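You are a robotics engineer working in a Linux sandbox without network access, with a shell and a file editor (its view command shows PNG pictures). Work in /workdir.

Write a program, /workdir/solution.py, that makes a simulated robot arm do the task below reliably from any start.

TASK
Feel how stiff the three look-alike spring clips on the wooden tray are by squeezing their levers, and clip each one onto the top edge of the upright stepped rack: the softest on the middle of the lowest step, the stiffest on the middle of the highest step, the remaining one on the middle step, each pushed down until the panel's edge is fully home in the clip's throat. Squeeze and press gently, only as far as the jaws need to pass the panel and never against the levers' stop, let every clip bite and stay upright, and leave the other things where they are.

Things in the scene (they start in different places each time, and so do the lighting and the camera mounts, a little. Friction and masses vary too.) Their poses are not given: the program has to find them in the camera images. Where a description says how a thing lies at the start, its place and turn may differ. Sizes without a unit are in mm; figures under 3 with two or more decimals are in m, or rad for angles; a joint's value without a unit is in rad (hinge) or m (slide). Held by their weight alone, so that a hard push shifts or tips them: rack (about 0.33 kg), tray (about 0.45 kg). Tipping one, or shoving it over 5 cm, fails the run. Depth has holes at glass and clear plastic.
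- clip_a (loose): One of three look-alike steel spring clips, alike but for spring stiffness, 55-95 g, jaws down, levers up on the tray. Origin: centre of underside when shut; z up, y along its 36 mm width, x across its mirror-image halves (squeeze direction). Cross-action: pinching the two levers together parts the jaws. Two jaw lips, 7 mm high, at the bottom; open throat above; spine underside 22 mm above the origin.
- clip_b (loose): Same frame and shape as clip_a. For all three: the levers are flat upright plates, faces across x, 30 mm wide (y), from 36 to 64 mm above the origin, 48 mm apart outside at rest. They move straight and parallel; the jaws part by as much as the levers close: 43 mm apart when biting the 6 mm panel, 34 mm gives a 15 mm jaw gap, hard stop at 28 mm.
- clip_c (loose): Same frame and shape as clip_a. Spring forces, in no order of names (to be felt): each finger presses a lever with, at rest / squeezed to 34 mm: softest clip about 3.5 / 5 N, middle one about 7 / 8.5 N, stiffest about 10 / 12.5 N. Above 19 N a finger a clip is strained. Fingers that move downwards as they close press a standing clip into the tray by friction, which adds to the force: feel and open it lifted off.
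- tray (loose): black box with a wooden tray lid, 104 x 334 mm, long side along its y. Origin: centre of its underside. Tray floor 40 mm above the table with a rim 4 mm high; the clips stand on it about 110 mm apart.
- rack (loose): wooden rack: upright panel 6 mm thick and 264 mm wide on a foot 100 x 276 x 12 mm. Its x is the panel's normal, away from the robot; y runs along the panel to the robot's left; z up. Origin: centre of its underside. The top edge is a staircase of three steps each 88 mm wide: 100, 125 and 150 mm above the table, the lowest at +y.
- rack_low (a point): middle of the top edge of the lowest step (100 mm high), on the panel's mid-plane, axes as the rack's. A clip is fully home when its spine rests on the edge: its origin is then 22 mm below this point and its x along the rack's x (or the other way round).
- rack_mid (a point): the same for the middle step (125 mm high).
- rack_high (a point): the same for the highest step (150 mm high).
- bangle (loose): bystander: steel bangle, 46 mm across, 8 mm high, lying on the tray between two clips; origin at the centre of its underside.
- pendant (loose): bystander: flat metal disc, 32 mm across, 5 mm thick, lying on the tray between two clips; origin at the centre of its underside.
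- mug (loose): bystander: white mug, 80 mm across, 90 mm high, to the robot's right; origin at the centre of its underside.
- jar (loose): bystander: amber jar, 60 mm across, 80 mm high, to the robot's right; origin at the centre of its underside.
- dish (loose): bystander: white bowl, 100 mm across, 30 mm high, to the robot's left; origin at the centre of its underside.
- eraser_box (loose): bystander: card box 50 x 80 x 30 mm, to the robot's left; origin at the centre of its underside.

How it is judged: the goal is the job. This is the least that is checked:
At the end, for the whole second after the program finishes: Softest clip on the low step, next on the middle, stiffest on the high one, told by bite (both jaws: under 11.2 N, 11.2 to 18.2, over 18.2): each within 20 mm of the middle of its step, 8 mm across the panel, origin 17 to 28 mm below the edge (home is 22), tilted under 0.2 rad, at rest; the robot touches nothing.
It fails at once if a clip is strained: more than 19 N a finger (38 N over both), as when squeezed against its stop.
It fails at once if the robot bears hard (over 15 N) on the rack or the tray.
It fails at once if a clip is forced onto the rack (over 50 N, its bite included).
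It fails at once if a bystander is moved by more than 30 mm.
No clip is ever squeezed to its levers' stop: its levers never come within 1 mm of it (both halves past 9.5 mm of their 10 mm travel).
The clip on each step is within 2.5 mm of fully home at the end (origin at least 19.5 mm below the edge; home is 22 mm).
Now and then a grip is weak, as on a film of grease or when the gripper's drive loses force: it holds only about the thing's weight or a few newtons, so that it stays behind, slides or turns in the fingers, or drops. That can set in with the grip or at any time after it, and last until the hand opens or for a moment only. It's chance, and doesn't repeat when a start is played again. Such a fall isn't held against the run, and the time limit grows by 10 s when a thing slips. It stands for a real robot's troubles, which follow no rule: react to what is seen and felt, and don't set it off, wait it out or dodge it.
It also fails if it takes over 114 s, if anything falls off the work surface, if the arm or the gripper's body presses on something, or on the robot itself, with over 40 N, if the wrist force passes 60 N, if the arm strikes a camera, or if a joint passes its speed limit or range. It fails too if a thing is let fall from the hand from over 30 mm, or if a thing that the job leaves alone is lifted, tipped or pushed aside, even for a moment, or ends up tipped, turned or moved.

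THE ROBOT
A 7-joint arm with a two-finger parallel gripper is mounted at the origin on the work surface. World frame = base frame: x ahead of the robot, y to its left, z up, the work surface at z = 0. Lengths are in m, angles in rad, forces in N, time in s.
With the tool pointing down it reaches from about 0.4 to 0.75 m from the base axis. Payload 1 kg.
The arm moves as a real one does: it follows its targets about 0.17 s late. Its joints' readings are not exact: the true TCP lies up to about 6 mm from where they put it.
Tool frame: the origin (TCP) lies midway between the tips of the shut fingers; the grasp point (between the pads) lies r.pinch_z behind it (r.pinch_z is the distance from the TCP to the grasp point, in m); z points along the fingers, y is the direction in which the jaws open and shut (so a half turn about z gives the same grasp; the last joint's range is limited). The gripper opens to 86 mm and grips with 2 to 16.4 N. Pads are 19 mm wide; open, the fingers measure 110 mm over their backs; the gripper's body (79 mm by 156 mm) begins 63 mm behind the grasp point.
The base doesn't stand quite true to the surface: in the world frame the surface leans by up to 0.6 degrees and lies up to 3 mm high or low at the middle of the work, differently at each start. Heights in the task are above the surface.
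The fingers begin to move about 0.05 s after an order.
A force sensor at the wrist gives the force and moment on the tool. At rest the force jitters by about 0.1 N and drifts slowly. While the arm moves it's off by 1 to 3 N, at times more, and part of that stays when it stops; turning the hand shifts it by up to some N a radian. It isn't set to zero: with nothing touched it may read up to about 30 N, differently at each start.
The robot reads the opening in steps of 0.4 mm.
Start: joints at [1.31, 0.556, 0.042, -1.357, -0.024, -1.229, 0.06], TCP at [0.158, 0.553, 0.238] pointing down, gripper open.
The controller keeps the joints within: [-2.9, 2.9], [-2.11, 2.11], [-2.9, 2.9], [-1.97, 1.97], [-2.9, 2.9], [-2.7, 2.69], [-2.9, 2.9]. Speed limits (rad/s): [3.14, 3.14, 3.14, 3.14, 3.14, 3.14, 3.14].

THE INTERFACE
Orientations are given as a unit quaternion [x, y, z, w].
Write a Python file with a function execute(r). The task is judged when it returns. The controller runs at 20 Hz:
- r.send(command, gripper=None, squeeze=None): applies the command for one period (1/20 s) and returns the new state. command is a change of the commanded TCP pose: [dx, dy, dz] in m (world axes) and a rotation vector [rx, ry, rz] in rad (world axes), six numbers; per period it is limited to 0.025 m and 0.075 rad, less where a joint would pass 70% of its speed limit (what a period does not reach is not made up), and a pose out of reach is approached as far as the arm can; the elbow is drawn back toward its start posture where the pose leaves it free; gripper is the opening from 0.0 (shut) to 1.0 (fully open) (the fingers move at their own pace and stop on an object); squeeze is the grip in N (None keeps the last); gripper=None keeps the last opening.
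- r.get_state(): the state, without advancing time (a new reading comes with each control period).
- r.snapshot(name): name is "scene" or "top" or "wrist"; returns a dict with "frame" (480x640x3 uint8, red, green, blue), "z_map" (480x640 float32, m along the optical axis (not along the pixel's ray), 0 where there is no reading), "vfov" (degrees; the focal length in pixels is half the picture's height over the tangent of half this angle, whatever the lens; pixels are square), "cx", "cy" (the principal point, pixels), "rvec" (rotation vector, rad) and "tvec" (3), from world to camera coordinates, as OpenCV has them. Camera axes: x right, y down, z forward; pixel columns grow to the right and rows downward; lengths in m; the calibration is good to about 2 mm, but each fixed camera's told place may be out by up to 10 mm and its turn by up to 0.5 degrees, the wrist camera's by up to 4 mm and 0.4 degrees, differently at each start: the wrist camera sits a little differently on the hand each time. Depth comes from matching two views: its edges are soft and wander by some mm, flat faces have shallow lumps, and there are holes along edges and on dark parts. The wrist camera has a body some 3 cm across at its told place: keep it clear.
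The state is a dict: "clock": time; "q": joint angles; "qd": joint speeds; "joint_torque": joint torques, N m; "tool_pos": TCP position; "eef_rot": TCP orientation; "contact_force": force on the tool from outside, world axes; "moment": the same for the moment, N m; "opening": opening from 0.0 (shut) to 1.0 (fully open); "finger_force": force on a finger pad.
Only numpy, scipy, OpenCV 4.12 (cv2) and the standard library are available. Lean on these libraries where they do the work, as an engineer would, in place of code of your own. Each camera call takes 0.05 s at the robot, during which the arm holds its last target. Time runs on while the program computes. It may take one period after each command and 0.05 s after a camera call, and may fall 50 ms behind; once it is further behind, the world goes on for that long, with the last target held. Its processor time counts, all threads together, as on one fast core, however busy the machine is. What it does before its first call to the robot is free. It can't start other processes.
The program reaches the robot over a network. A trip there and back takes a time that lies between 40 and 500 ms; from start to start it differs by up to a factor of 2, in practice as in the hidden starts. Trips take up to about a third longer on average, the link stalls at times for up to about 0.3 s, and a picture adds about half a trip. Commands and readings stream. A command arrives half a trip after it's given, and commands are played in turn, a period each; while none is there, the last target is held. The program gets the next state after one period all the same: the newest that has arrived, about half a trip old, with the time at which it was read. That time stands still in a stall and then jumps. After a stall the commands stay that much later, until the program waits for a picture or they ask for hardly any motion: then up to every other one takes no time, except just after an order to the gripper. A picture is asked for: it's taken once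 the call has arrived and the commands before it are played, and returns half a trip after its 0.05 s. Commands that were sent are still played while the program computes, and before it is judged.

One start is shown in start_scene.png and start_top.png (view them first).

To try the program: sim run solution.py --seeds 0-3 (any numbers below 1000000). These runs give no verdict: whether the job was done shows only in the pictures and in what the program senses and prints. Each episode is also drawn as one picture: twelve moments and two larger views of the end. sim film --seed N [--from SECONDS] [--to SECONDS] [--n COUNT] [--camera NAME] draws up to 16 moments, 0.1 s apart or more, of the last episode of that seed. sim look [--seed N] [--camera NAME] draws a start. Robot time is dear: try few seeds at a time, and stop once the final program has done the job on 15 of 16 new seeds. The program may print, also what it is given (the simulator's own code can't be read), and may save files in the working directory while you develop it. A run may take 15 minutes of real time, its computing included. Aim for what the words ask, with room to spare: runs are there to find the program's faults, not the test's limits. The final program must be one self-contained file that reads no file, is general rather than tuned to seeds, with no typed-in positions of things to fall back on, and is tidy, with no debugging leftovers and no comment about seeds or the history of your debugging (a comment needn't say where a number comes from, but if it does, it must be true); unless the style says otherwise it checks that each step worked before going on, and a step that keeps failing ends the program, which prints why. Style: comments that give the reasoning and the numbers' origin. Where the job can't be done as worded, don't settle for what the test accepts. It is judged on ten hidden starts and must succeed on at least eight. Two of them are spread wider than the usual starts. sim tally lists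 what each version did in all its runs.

View /workdir/start_scene.png

View /workdir/start_top.png

```bash
cd /workdir; ls -la; sim --help; sim run --help; sim look --help; sim film --help; nproc; python3 -V
```

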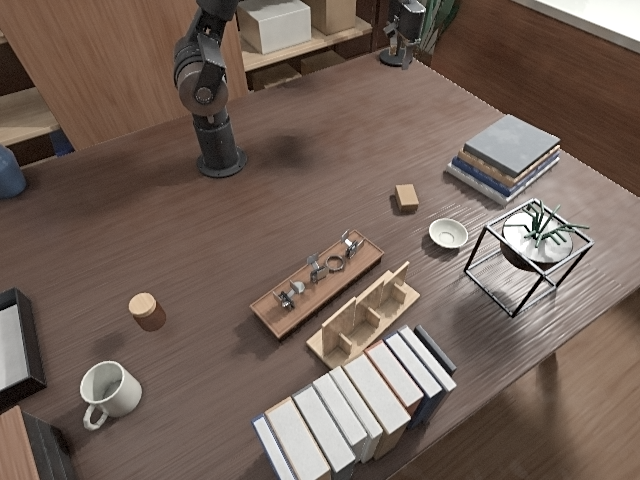

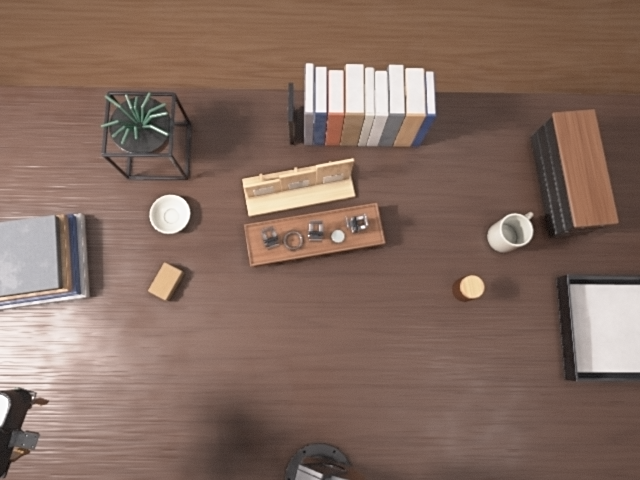

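```text
total 828
drwxr-xr-x  3 agent agent   4096 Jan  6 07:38 .
drwxr-xr-x 23 root  root    4096 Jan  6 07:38 ..
drwxr-xr-x  2 agent agent   4096 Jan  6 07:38 pics
-rw-r--r--  1 agent agent 460318 Jan  1  1970 start_scene.png
-rw-r--r--  1 agent agent 369613 Jan  1  1970 start_top.png
usage: sim [-h] {run,look,film,tally} ...

positional arguments:
  {run,look,film,tally}

options:
  -h, --help            show this help message and exit
usage: sim run [-h] [--seeds SEEDS] [--film] program

positional arguments:
  program

options:
  -h, --help     show this help message and exit
  --seeds SEEDS
  --film
usage: sim look [-h] [--seed SEED] [--camera CAMERA]

options:
  -h, --help       show this help message and exit
  --seed SEED
  --camera CAMERA
usage: sim film [-h] [--seed SEED] [--from START] [--to STOP] [--n N]
                [--camera CAMERA]

options:
  -h, --help       show this help message and exit
  --seed SEED
  --from START
  --to STOP
  --n N
  --camera CAMERA
4
Python 3.13.15
```

```bash
cd /workdir; mkdir -p dev; cat > dev/p0.py <<'E'
import numpy as np, pickle, time
def execute(r):
    s=r.get_state(); print(s, r.pinch_z, [a for a in dir(r) if not a.startswith('_')])
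    d={n:r.snapshot(n) for n in ('top','scene','wrist')}
    d['s']=r.get_state()
    print(d['s']['clock'])
    for n in ('top','scene','wrist'): print(n,{k:v for k,v in d[n].items() if k not in('frame','z_map')})
    pickle.dump(d,open('/workdir/dev/s0_%d.pk'%int(time.time()*1000),'wb'))
E
sim run dev/p0.py --seeds 0-1; ls dev pics; for s in 2 3 4; do sim look --seed $s --camera top; done; sim look --seed 0 --camera wrist
```

```text
seed 0: ran (2.13 s)
  peaks (forces smoothed over 0.04 s; joint_speed as a share of its limit): {'wrist_N': 0.14, 'joint_speed': 0.0}
  printed:
    {'clock': 0.0, 'q': array([ 1.30951997,  0.55586647,  0.0435907 , -1.35713995, -0.02161207,
           -1.2293065 ,  0.06033117]), 'qd': array([-0.00702924, -0.00135837, -0.00426413,  0.00078004, -0.00138951,
            0.00302607,  0.00047888]), 'joint_torque': array([-1.47861299e-01, -4.02388483e+01, -1.70418174e+00,  1.25309691e+01,
           -6.38318189e-01, -2.95858145e-02,  6.33182635e-02]), 'tool_pos': array([0.15645725, 0.55326748, 0.2382097 ]), 'eef_rot': array([ 0.7980558 ,  0.60258211, -0.00093222, -0.00093591]), 'contact_force': array([  6.24950497,  12.06010296, -20.20376912]), 'moment': array([ 0.31203499, -0.3843074 , -0.13432501]), 'finger_force': 0.0, 'opening': 0.9988543371522095} 0.0115 ['Unreachable', 'get_state', 'pinch_z', 'send', 'snapshot']
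    0.7333
    top {'vfov': 48.72865557352769, 'cx': 317.7801167256015, 'cy': 239.7593199602282, 'rvec': array([ 2.07889052, -2.1380486 ,  0.21615816]), 'tvec': array([0.02206755, 0.55921558, 1.21101624])}
    scene {'vfov': 62.5015315493938, 'cx': 318.4940450450762, 'cy': 244.78072130140035, 'rvec': array([ 2.20684835,  1.29882295, -0.41389565]), 'tvec': array([-0.27927799, -0.30180092,  1.26752798])}
    wrist {'vfov': 62.7015689009146, 'cx': 319.38417495335386, 'cy': 231.66878180780037, 'rvec': array([-2.80416528,  0.38971069,  0.06543012]), 'tvec': array([0.00934574, 0.50640693, 0.56692006])}
seed 1: ran (2.69 s)
  peaks (forces smoothed over 0.04 s; joint_speed as a share of its limit): {'wrist_N': 0.12, 'joint_speed': 0.0}
  printed:
    {'clock': 0.0, 'q': array([ 1.30976144,  0.55588323,  0.04362764, -1.35716064, -0.02154173,
           -1.22931203,  0.06029327]), 'qd': array([-0.00775923, -0.00075329, -0.00173499,  0.00235594, -0.00145501,
            0.00229661,  0.000551  ]), 'joint_torque': array([-3.15861815e-01, -3.99451230e+01, -1.71494895e+00,  1.26577072e+01,
           -5.89440286e-01,  1.12768248e-02,  6.21814270e-02]), 'tool_pos': array([0.15628329, 0.55330563, 0.23818822]), 'eef_rot': array([ 0.79796908,  0.60269684, -0.00097649, -0.00095505]), 'contact_force': array([  1.8093634 , -11.46262945,  -5.20888105]), 'moment': array([-0.1309959 ,  0.03041828, -0.12490078]), 'finger_force': 0.0, 'opening': 0.9988543371522095} 0.0115 ['Unreachable', 'get_state', 'pinch_z', 'send', 'snapshot']
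    1.2583
    top {'vfov': 48.72865557352769, 'cx': 317.7801167256015, 'cy': 239.7593199602282, 'rvec': array([ 2.06540596, -2.14968402,  0.21356044]), 'tvec': array([0.04948355, 0.54977611, 1.23044449])}
    scene {'vfov': 62.5015315493938, 'cx': 318.4940450450762, 'cy': 244.78072130140035, 'rvec': array([ 2.19903043,  1.23246004, -0.42533976]), 'tvec': array([-0.30763481, -0.28490288,  1.24581063])}
    wrist {'vfov': 62.7015689009146, 'cx': 319.38417495335386, 'cy': 231.66878180780037, 'rvec': array([-2.80413151,  0.38940814,  0.06548809]), 'tvec': array([0.00938375, 0.50636113, 0.56693773])}
2 run
dev:
p0.py
s0_1799221122164.pk
s0_1799221122542.pk

pics:
picture: /workdir/pics/look_1.png
picture: /workdir/pics/look_2.png
picture: /workdir/pics/look_3.png
picture: /workdir/pics/look_4.png
```

```bash
cd /workdir; cat > dev/v0.py <<'E'
import pickle,glob,cv2,numpy as np
from scipy.spatial.transform import Rotation as R
np.set_printoptions(precision=4,suppress=True)
rows=[]
for f in sorted(glob.glob('dev/s0_*.pk')):
    d=pickle.load(open(f,'rb'))
    s=d['s'];Rt=R.from_quat(s['eef_rot']).as_matrix()
    for n in('top','scene','wrist'):
        c=d[n];Rc=R.from_rotvec(c['rvec']).as_matrix();p=-Rc.T@c['tvec'];print(n,p)
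    print(Rt,'\n',Rt.T@(p-s['tool_pos']),'\n',Rt.T@Rc.T)
    c=d['top'];Rc=R.from_rotvec(c['rvec']).as_matrix()
    f_=240/np.tan(np.radians(c['vfov']/2));v,u=np.mgrid[:480,:640];z=c['z_map']
    P=(np.dstack([(u-c['cx'])/f_*z,(v-c['cy'])/f_*z,z])-c['tvec'])@Rc
    h=cv2.applyColorMap(np.clip((P[...,2]+.01)/.17*255,0,255).astype('u1'),cv2.COLORMAP_TURBO);h[z==0]=0
    rows.append(np.hstack([cv2.resize(a[110:330,200:440],None,fx=3,fy=3,interpolation=0) for a in (c['frame'][...,::-1],h)]))
cv2.imwrite('dev/a.png',np.vstack(rows))
cv2.imwrite('dev/b.png',np.vstack([np.hstack([cv2.imread(f'pics/look_{i}.png')[:480,:640] for i in j]) for j in((1,2),(3,4))]))
E
python3 dev/v0.py
```

View /workdir/dev/a.png

View /workdir/dev/b.png

```text
top [0.2955 0.0035 1.3009]
scene [ 0.999  -0.2474  0.8465]
wrist [0.1713 0.6337 0.3834]
[[ 0.2738  0.9618 -0.0026]
 [ 0.9618 -0.2738  0.0007]
 [-0.0001 -0.0026 -1.    ]] 
 [ 0.0813 -0.0081 -0.1451] 
 [[ 0.0007 -0.9514 -0.308 ]
 [ 1.      0.0007  0.0001]
 [ 0.0001 -0.308   0.9514]]
top [0.2837 0.0236 1.3182]
scene [ 1.01   -0.2625  0.7993]
wrist [0.1711 0.6338 0.3834]
[[ 0.2734  0.9619 -0.0027]
 [ 0.9619 -0.2734  0.0006]
 [-0.0001 -0.0028 -1.    ]] 
 [ 0.0813 -0.008  -0.1451] 
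 [[ 0.0005 -0.9514 -0.308 ]
 [ 1.      0.0005  0.0001]
 [ 0.     -0.308   0.9514]]
```

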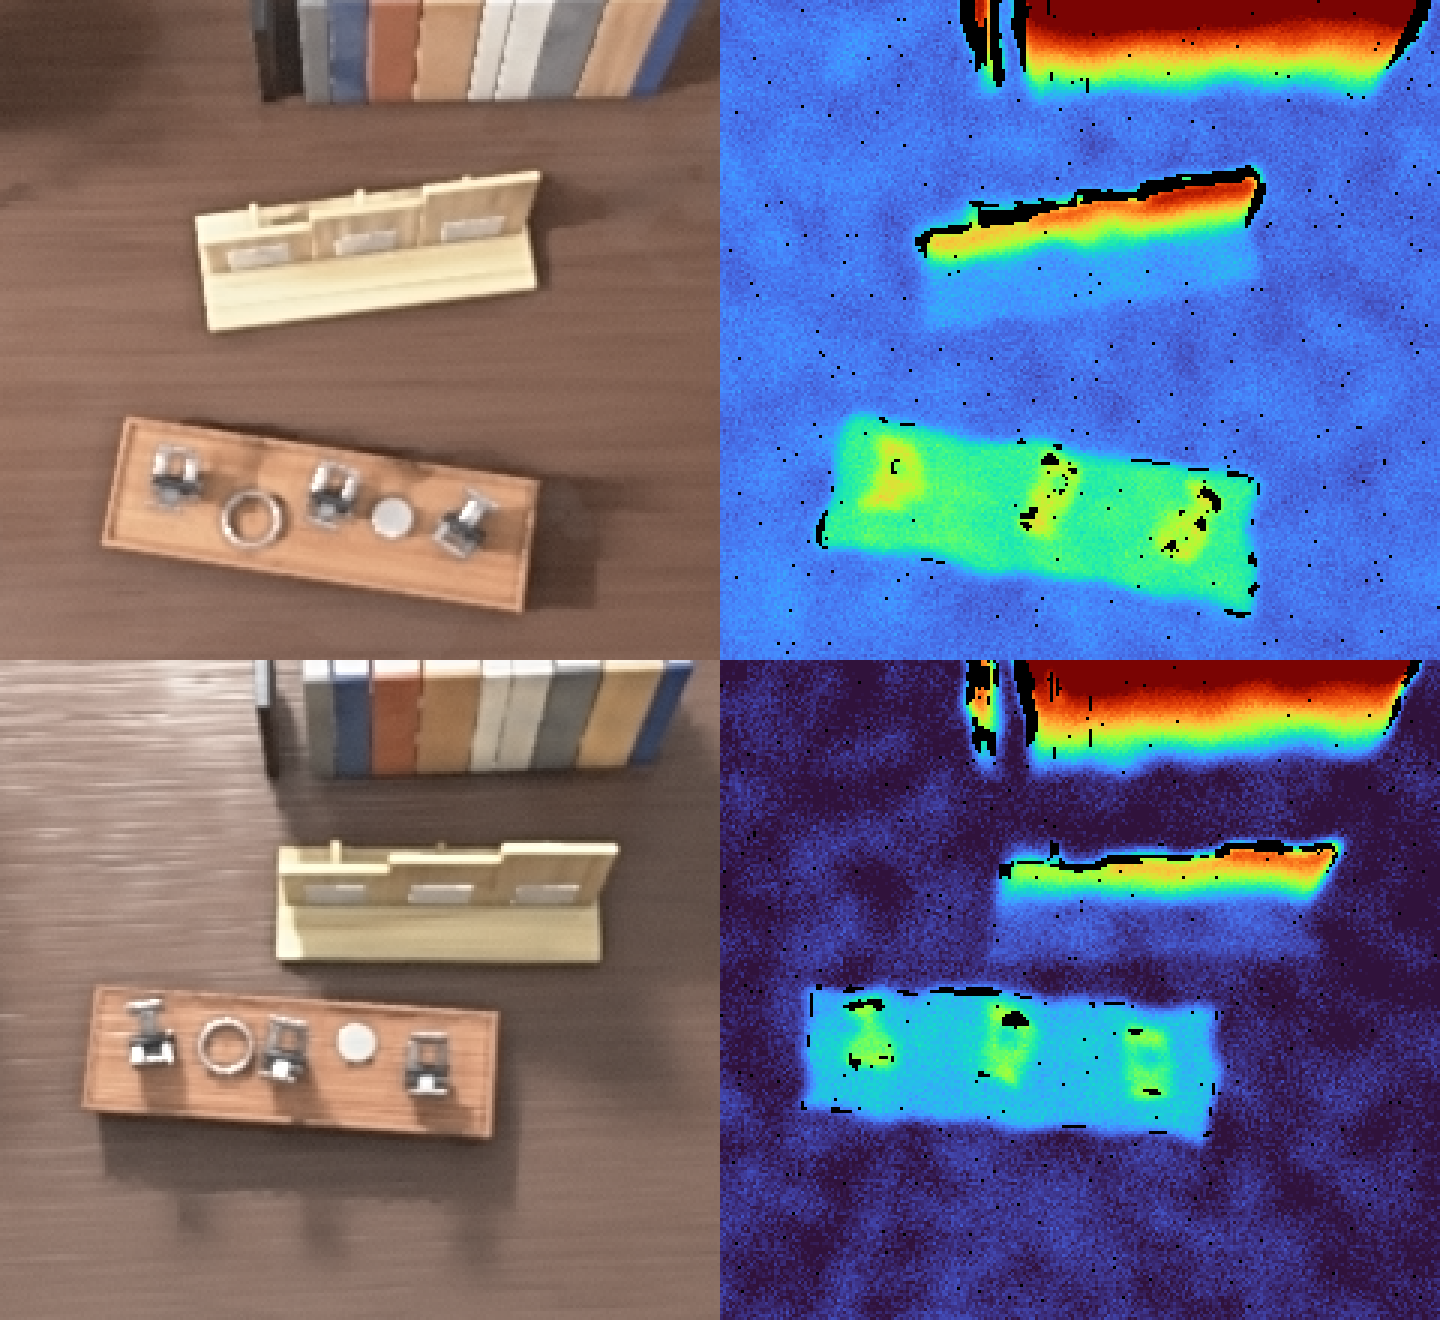

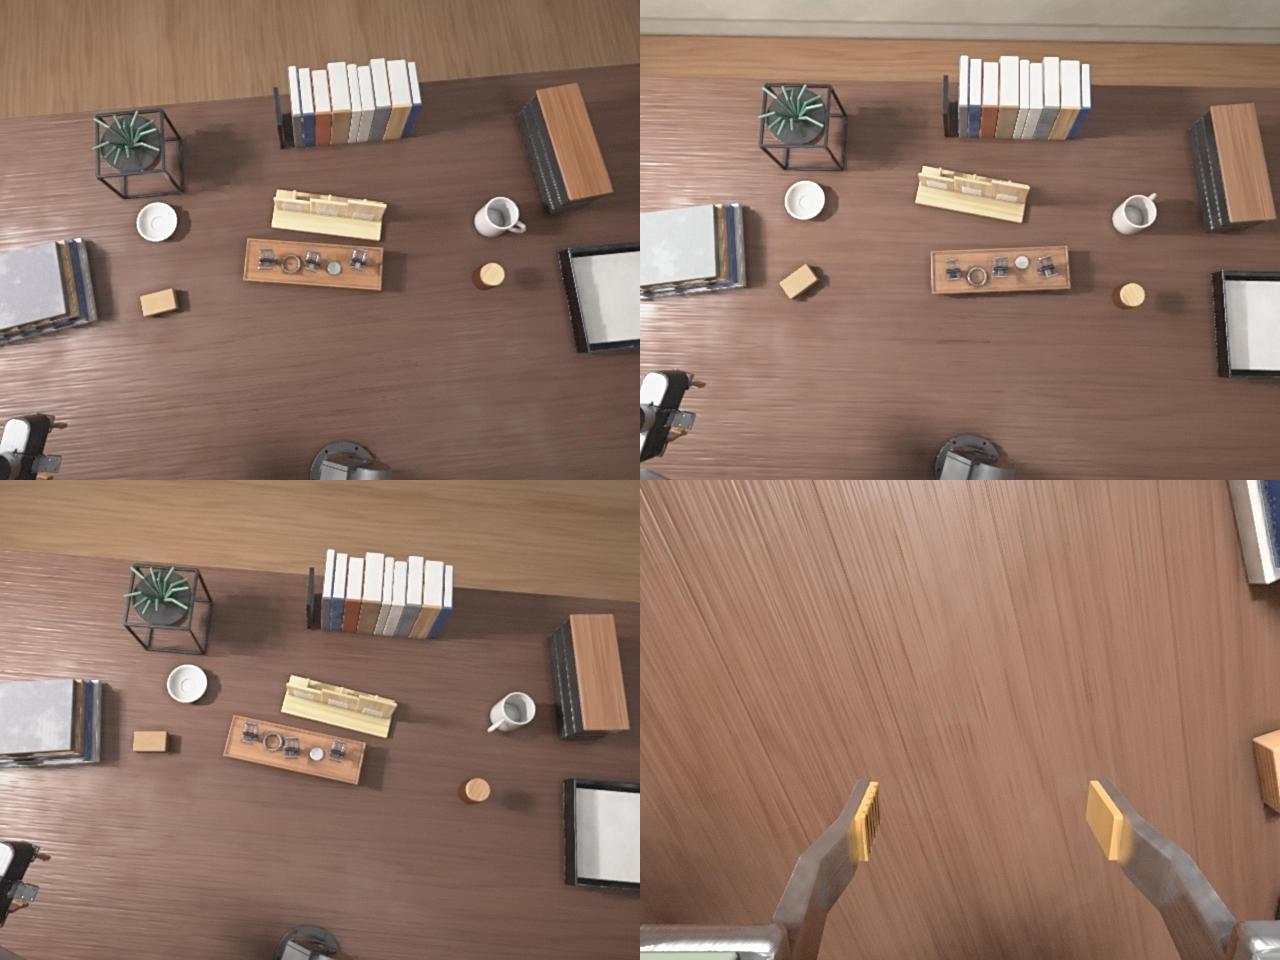

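```bash
cd /workdir; cat > dev/base.py <<'E'
import numpy as np, cv2, pickle, time
from scipy.spatial.transform import Rotation as R
from scipy import ndimage
np.set_printoptions(precision=4,suppress=True,linewidth=200)
def cloud(c):
    Rc=R.from_rotvec(c['rvec']).as_matrix()
    f=240/np.tan(np.radians(c['vfov']/2));v,u=np.mgrid[:480,:640];z=c['z_map']
    return (np.dstack([(u-c['cx'])/f*z,(v-c['cy'])/f*z,z])-c['tvec'])@Rc
def down(yaw):
    c,s=np.cos(yaw),np.sin(yaw)
    return R.from_matrix(np.array([[-s,c,0],[c,s,0],[0,0,-1.]]))
class Arm:
    def __init__(s,r):
        s.r=r;s.s=r.get_state();s.p=s.s['tool_pos'].copy();s.R=R.from_quat(s.s['eef_rot']);s.log=[]
    def step(s,p=None,Rr=None,g=None,f=None):
        p=s.p if p is None else p;Rr=s.R if Rr is None else Rr
        s.s=s.r.send(np.r_[p-s.p,(Rr*s.R.inv()).as_rotvec()],g,f);s.p=np.array(p);s.R=Rr;s.log.append((s.p,s.s));return s.s
    def move(s,p,yaw,v=.3):
        p=np.array(p);p0,R0=s.p,s.R;w=(down(yaw)*R0.inv()).as_rotvec()
        n=int(max(np.linalg.norm(p-p0)/v*1.5,np.linalg.norm(w)/1.2*1.5,.4)*20)+1
        for i in range(1,n+1):
            t=i/n;t=t*t*(3-2*t);s.step(p0+t*(p-p0),R.from_rotvec(w*t)*R0)
    def wait(s,n,g=None,f=None):
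        for i in range(n):s.step(g=g,f=f)
    def snap(s):
        c=s.r.snapshot('wrist');c['s']=s.r.get_state();c['cmd']=s.p;print('snap',c['s']['clock'],c['s']['tool_pos']-s.p,(R.from_quat(c['s']['eef_rot'])*s.R.inv()).as_rotvec(),c['s']['q']);return c
def coarse(c):
    P=cloud(c);ok=(c['z_map']>0)&(P[...,0]>.3)&(P[...,0]<.8)&(abs(P[...,1])<.35)
    z0=np.median(P[ok][:,2]);h=P[...,2]-z0
    lab,n=ndimage.label(ok&(h>.028)&(h<.17));out=[]
    for i in range(1,n+1):
        m=lab==i
        if m.sum()<200:continue
        (x,y),(a,b),an=cv2.minAreaRect(P[m][:,:2].astype('f4'))
        if a>b:a,b,an=b,a,an+90
        out.append((x,y,a,b,np.radians((an+90)%180-90),np.median(h[m])));print(np.array(out[-1]))
    tray=min(out,key=lambda o:abs(o[2]-.104)+abs(o[3]-.334)+3*abs(o[5]-.04))
    rack=min(out,key=lambda o:abs(o[2]-.02)+abs(o[3]-.264)+abs(o[5]-.08))
    return tray,rack
E
cat dev/base.py > dev/p1.py; cat >> dev/p1.py <<'E'
def execute(r):
    a=Arm(r);D={'top':r.snapshot('top')};tray,rack=coarse(D['top']);D['tray']=tray;D['rack']=rack
    D['g']=[]
    for g in (1,.75,.56,.4,0):
        a.wait(16,g,5);D['g'].append(a.snap())
    a.wait(1,1)
    a.move([.35,.3,.28],0);D['r']=[];D['c']=[]
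    ey=np.array([-np.sin(rack[4]),np.cos(rack[4])])
    for o,z in((0,.24),(.05,.2),(-.05,.2)):
        a.move([*(rack[:2]+o*ey),z],rack[4]);a.wait(10);D['r'].append(a.snap())
    ey=np.array([-np.sin(tray[4]),np.cos(tray[4])])
    for o,z in((0,.22),(.11,.14),(0,.14),(-.11,.14)):
        a.move([*(tray[:2]+o*ey),z],tray[4]);a.wait(10);D['c'].append(a.snap())
    D['log']=a.log
    pickle.dump(D,open('/workdir/dev/s1_%d.pk'%int(time.time()*1000),'wb'))
E
sim run dev/p1.py --seeds 0-1
cat > dev/v1.py <<'E'
from base import *
import glob
def hm(c,lo,hi):
    h=cv2.applyColorMap(np.clip((cloud(c)[...,2]-lo)/(hi-lo)*255,0,255).astype('u1'),cv2.COLORMAP_TURBO);h[c['z_map']==0]=0;return h
for i,f in enumerate(sorted(glob.glob('s1_*.pk'))):
    D=pickle.load(open(f,'rb'))
    cv2.imwrite(f'r{i}.png',np.vstack([np.hstack([c['frame'][...,::-1],hm(c,0,.17)]) for c in D['r']]))
    cv2.imwrite(f'c{i}.png',np.vstack([np.hstack([c['frame'][...,::-1],hm(c,0.03,.12)]) for c in D['c']]))
    cv2.imwrite(f'g{i}.png',np.vstack([np.hstack([c['frame'][240:,:,::-1],hm(c,0.22,.3)[240:]]) for c in D['g']]))
E
cd dev; python3 v1.py
```

```text
seed 0: ran (20.87 s, 0.07 s of it while the program computed)
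  peaks (forces smoothed over 0.04 s; joint_speed as a share of its limit): {'wrist_N': 1.6, 'joint_speed': 0.31}
  printed:
    [ 0.7031 -0.0083  0.048   0.2687  0.0937  0.0763]
    [ 0.4663  0.0329  0.1077  0.3416 -0.1843  0.0405]
    snap 1.2667 [-0.0001  0.0001  0.0001] [ 0.0003 -0.      0.0002] [ 1.3096  0.5558  0.0436 -1.3569 -0.0216 -1.2293  0.0603]
    snap 2.375 [-0.      0.0001  0.0001] [ 0.0004 -0.0001  0.0001] [ 1.3096  0.5558  0.0436 -1.3569 -0.0216 -1.2292  0.0603]
    snap 3.4917 [-0.      0.0001  0.0001] [ 0.0004 -0.      0.0001] [ 1.3096  0.5558  0.0436 -1.3569 -0.0216 -1.2293  0.0603]
    snap 4.5667 [-0.      0.0001  0.0001] [ 0.0003 -0.      0.0001] [ 1.3096  0.5558  0.0436 -1.3569 -0.0216 -1.2293  0.0603]
    snap 5.65 [-0.      0.0001  0.0001] [ 0.0003 -0.      0.0001] [ 1.3096  0.5558  0.0436 -1.3569 -0.0216 -1.2293  0.0603]
    snap 10.6083 [ 0.0012 -0.0002 -0.0005] [ 0.0007 -0.0015  0.0009] [-0.0261  0.8606  0.134  -0.7762 -0.1011 -1.508  -1.5976]
    snap 11.85 [ 0.0011 -0.0017  0.0008] [-0.0013 -0.0031 -0.0031] [ 0.0416  0.8624  0.1267 -0.8848 -0.0993 -1.3963 -1.5202]
    snap 13.2 [ 0.0012  0.0006 -0.0001] [ 0.0009 -0.002   0.0011] [-0.1071  0.8893  0.1593 -0.8303 -0.1238 -1.4274 -1.6543]
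    snap 15.25 [ 0.0016 -0.0005  0.0002] [-0.0004 -0.0027 -0.0002] [ 0.1815  0.3867 -0.082  -1.7051  0.0349 -1.0486 -1.2981]
    snap 16.725 [ 0.0012 -0.0009  0.0005] [-0.0002 -0.0028 -0.0016] [ 0.3567  0.5489 -0.0418 -1.7005  0.0267 -0.8902 -1.0804]
    snap 18.0667 [0.0014 0.0004 0.0002] [-0.0001 -0.0027  0.0011] [ 0.1771  0.4918 -0.0754 -1.8114  0.0474 -0.8375 -1.3086]
    snap 19.425 [ 0.0013 -0.0001  0.0004] [-0.0004 -0.0028  0.0001] [-0.0411  0.4717 -0.0989 -1.8506  0.0614 -0.8194 -1.5577]
seed 1: ran (23.47 s)
  peaks (forces smoothed over 0.04 s; joint_speed as a share of its limit): {'wrist_N': 1.77, 'joint_speed': 0.26}
  printed:
    [ 0.7058 -0.0551  0.0487  0.2804 -0.0469  0.0742]
    [ 0.5688 -0.3215  0.0355  0.0684 -0.7513  0.0535]
    [ 0.5526  0.0809  0.1104  0.3415 -0.1074  0.0399]
    [ 0.4334 -0.3369  0.0259  0.05    1.5643  0.0718]
    snap 1.5667 [0.     0.0001 0.0001] [ 0.0003 -0.0001 -0.0001] [ 1.3097  0.5558  0.0436 -1.3569 -0.0215 -1.2293  0.0603]
    snap 2.8083 [-0.      0.0001  0.0001] [ 0.0003 -0.      0.0001] [ 1.3098  0.5558  0.0437 -1.3569 -0.0215 -1.2293  0.0603]
    snap 4.1 [-0.      0.0001  0.0001] [ 0.0003 -0.      0.    ] [ 1.3098  0.5558  0.0436 -1.3569 -0.0215 -1.2293  0.0603]
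    snap 5.4083 [-0.      0.0001  0.0001] [ 0.0004 -0.0001  0.    ] [ 1.3098  0.5558  0.0436 -1.3569 -0.0215 -1.2293  0.0603]
    snap 6.675 [0.     0.0001 0.0001] [ 0.0003 -0.0001 -0.    ] [ 1.3098  0.5558  0.0436 -1.3569 -0.0215 -1.2293  0.0603]
    snap 11.9083 [ 0.0014 -0.0002 -0.0012] [ 0.0006 -0.0008  0.0003] [-0.0874  0.8799  0.1259 -0.7402 -0.0964 -1.5248 -1.5267]
    snap 13.3833 [0.0012 0.0004 0.0005] [-0.0007 -0.0027 -0.0001] [-0.0211  0.8881  0.13   -0.8334 -0.1028 -1.4224 -1.4476]
    snap 14.9417 [ 0.0015  0.     -0.    ] [ 0.0004 -0.0024  0.0007] [-0.1716  0.8941  0.1546 -0.8205 -0.121  -1.4315 -1.5824]
    snap 17.2 [ 0.0015 -0.0007  0.0002] [-0.     -0.0027 -0.0011] [ 0.1743  0.5422  0.0207 -1.4384 -0.0122 -1.1585 -1.2654]
    snap 18.825 [ 0.0015 -0.0009  0.0005] [-0.     -0.0029 -0.0017] [ 0.3392  0.6915  0.042  -1.4157 -0.0325 -1.0323 -1.0735]
    snap 20.4083 [0.0014 0.0002 0.0003] [ 0.0003 -0.0027  0.0002] [ 0.1815  0.6297  0.0112 -1.5404 -0.0084 -0.9687 -1.2683]
    snap 22.0417 [0.0014 0.0002 0.0004] [ 0.0002 -0.003   0.0004] [-0.0029  0.6032 -0.0073 -1.5932  0.0054 -0.9423 -1.4759]
seed 0 drawn, picture: /workdir/pics/film_4_0.png
seed 1 drawn, picture: /workdir/pics/film_4_1.png
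2 run
```

View /workdir/dev/c0.png

View /workdir/dev/r0.png

View /workdir/dev/g0.png

View /workdir/pics/film_4_1.png

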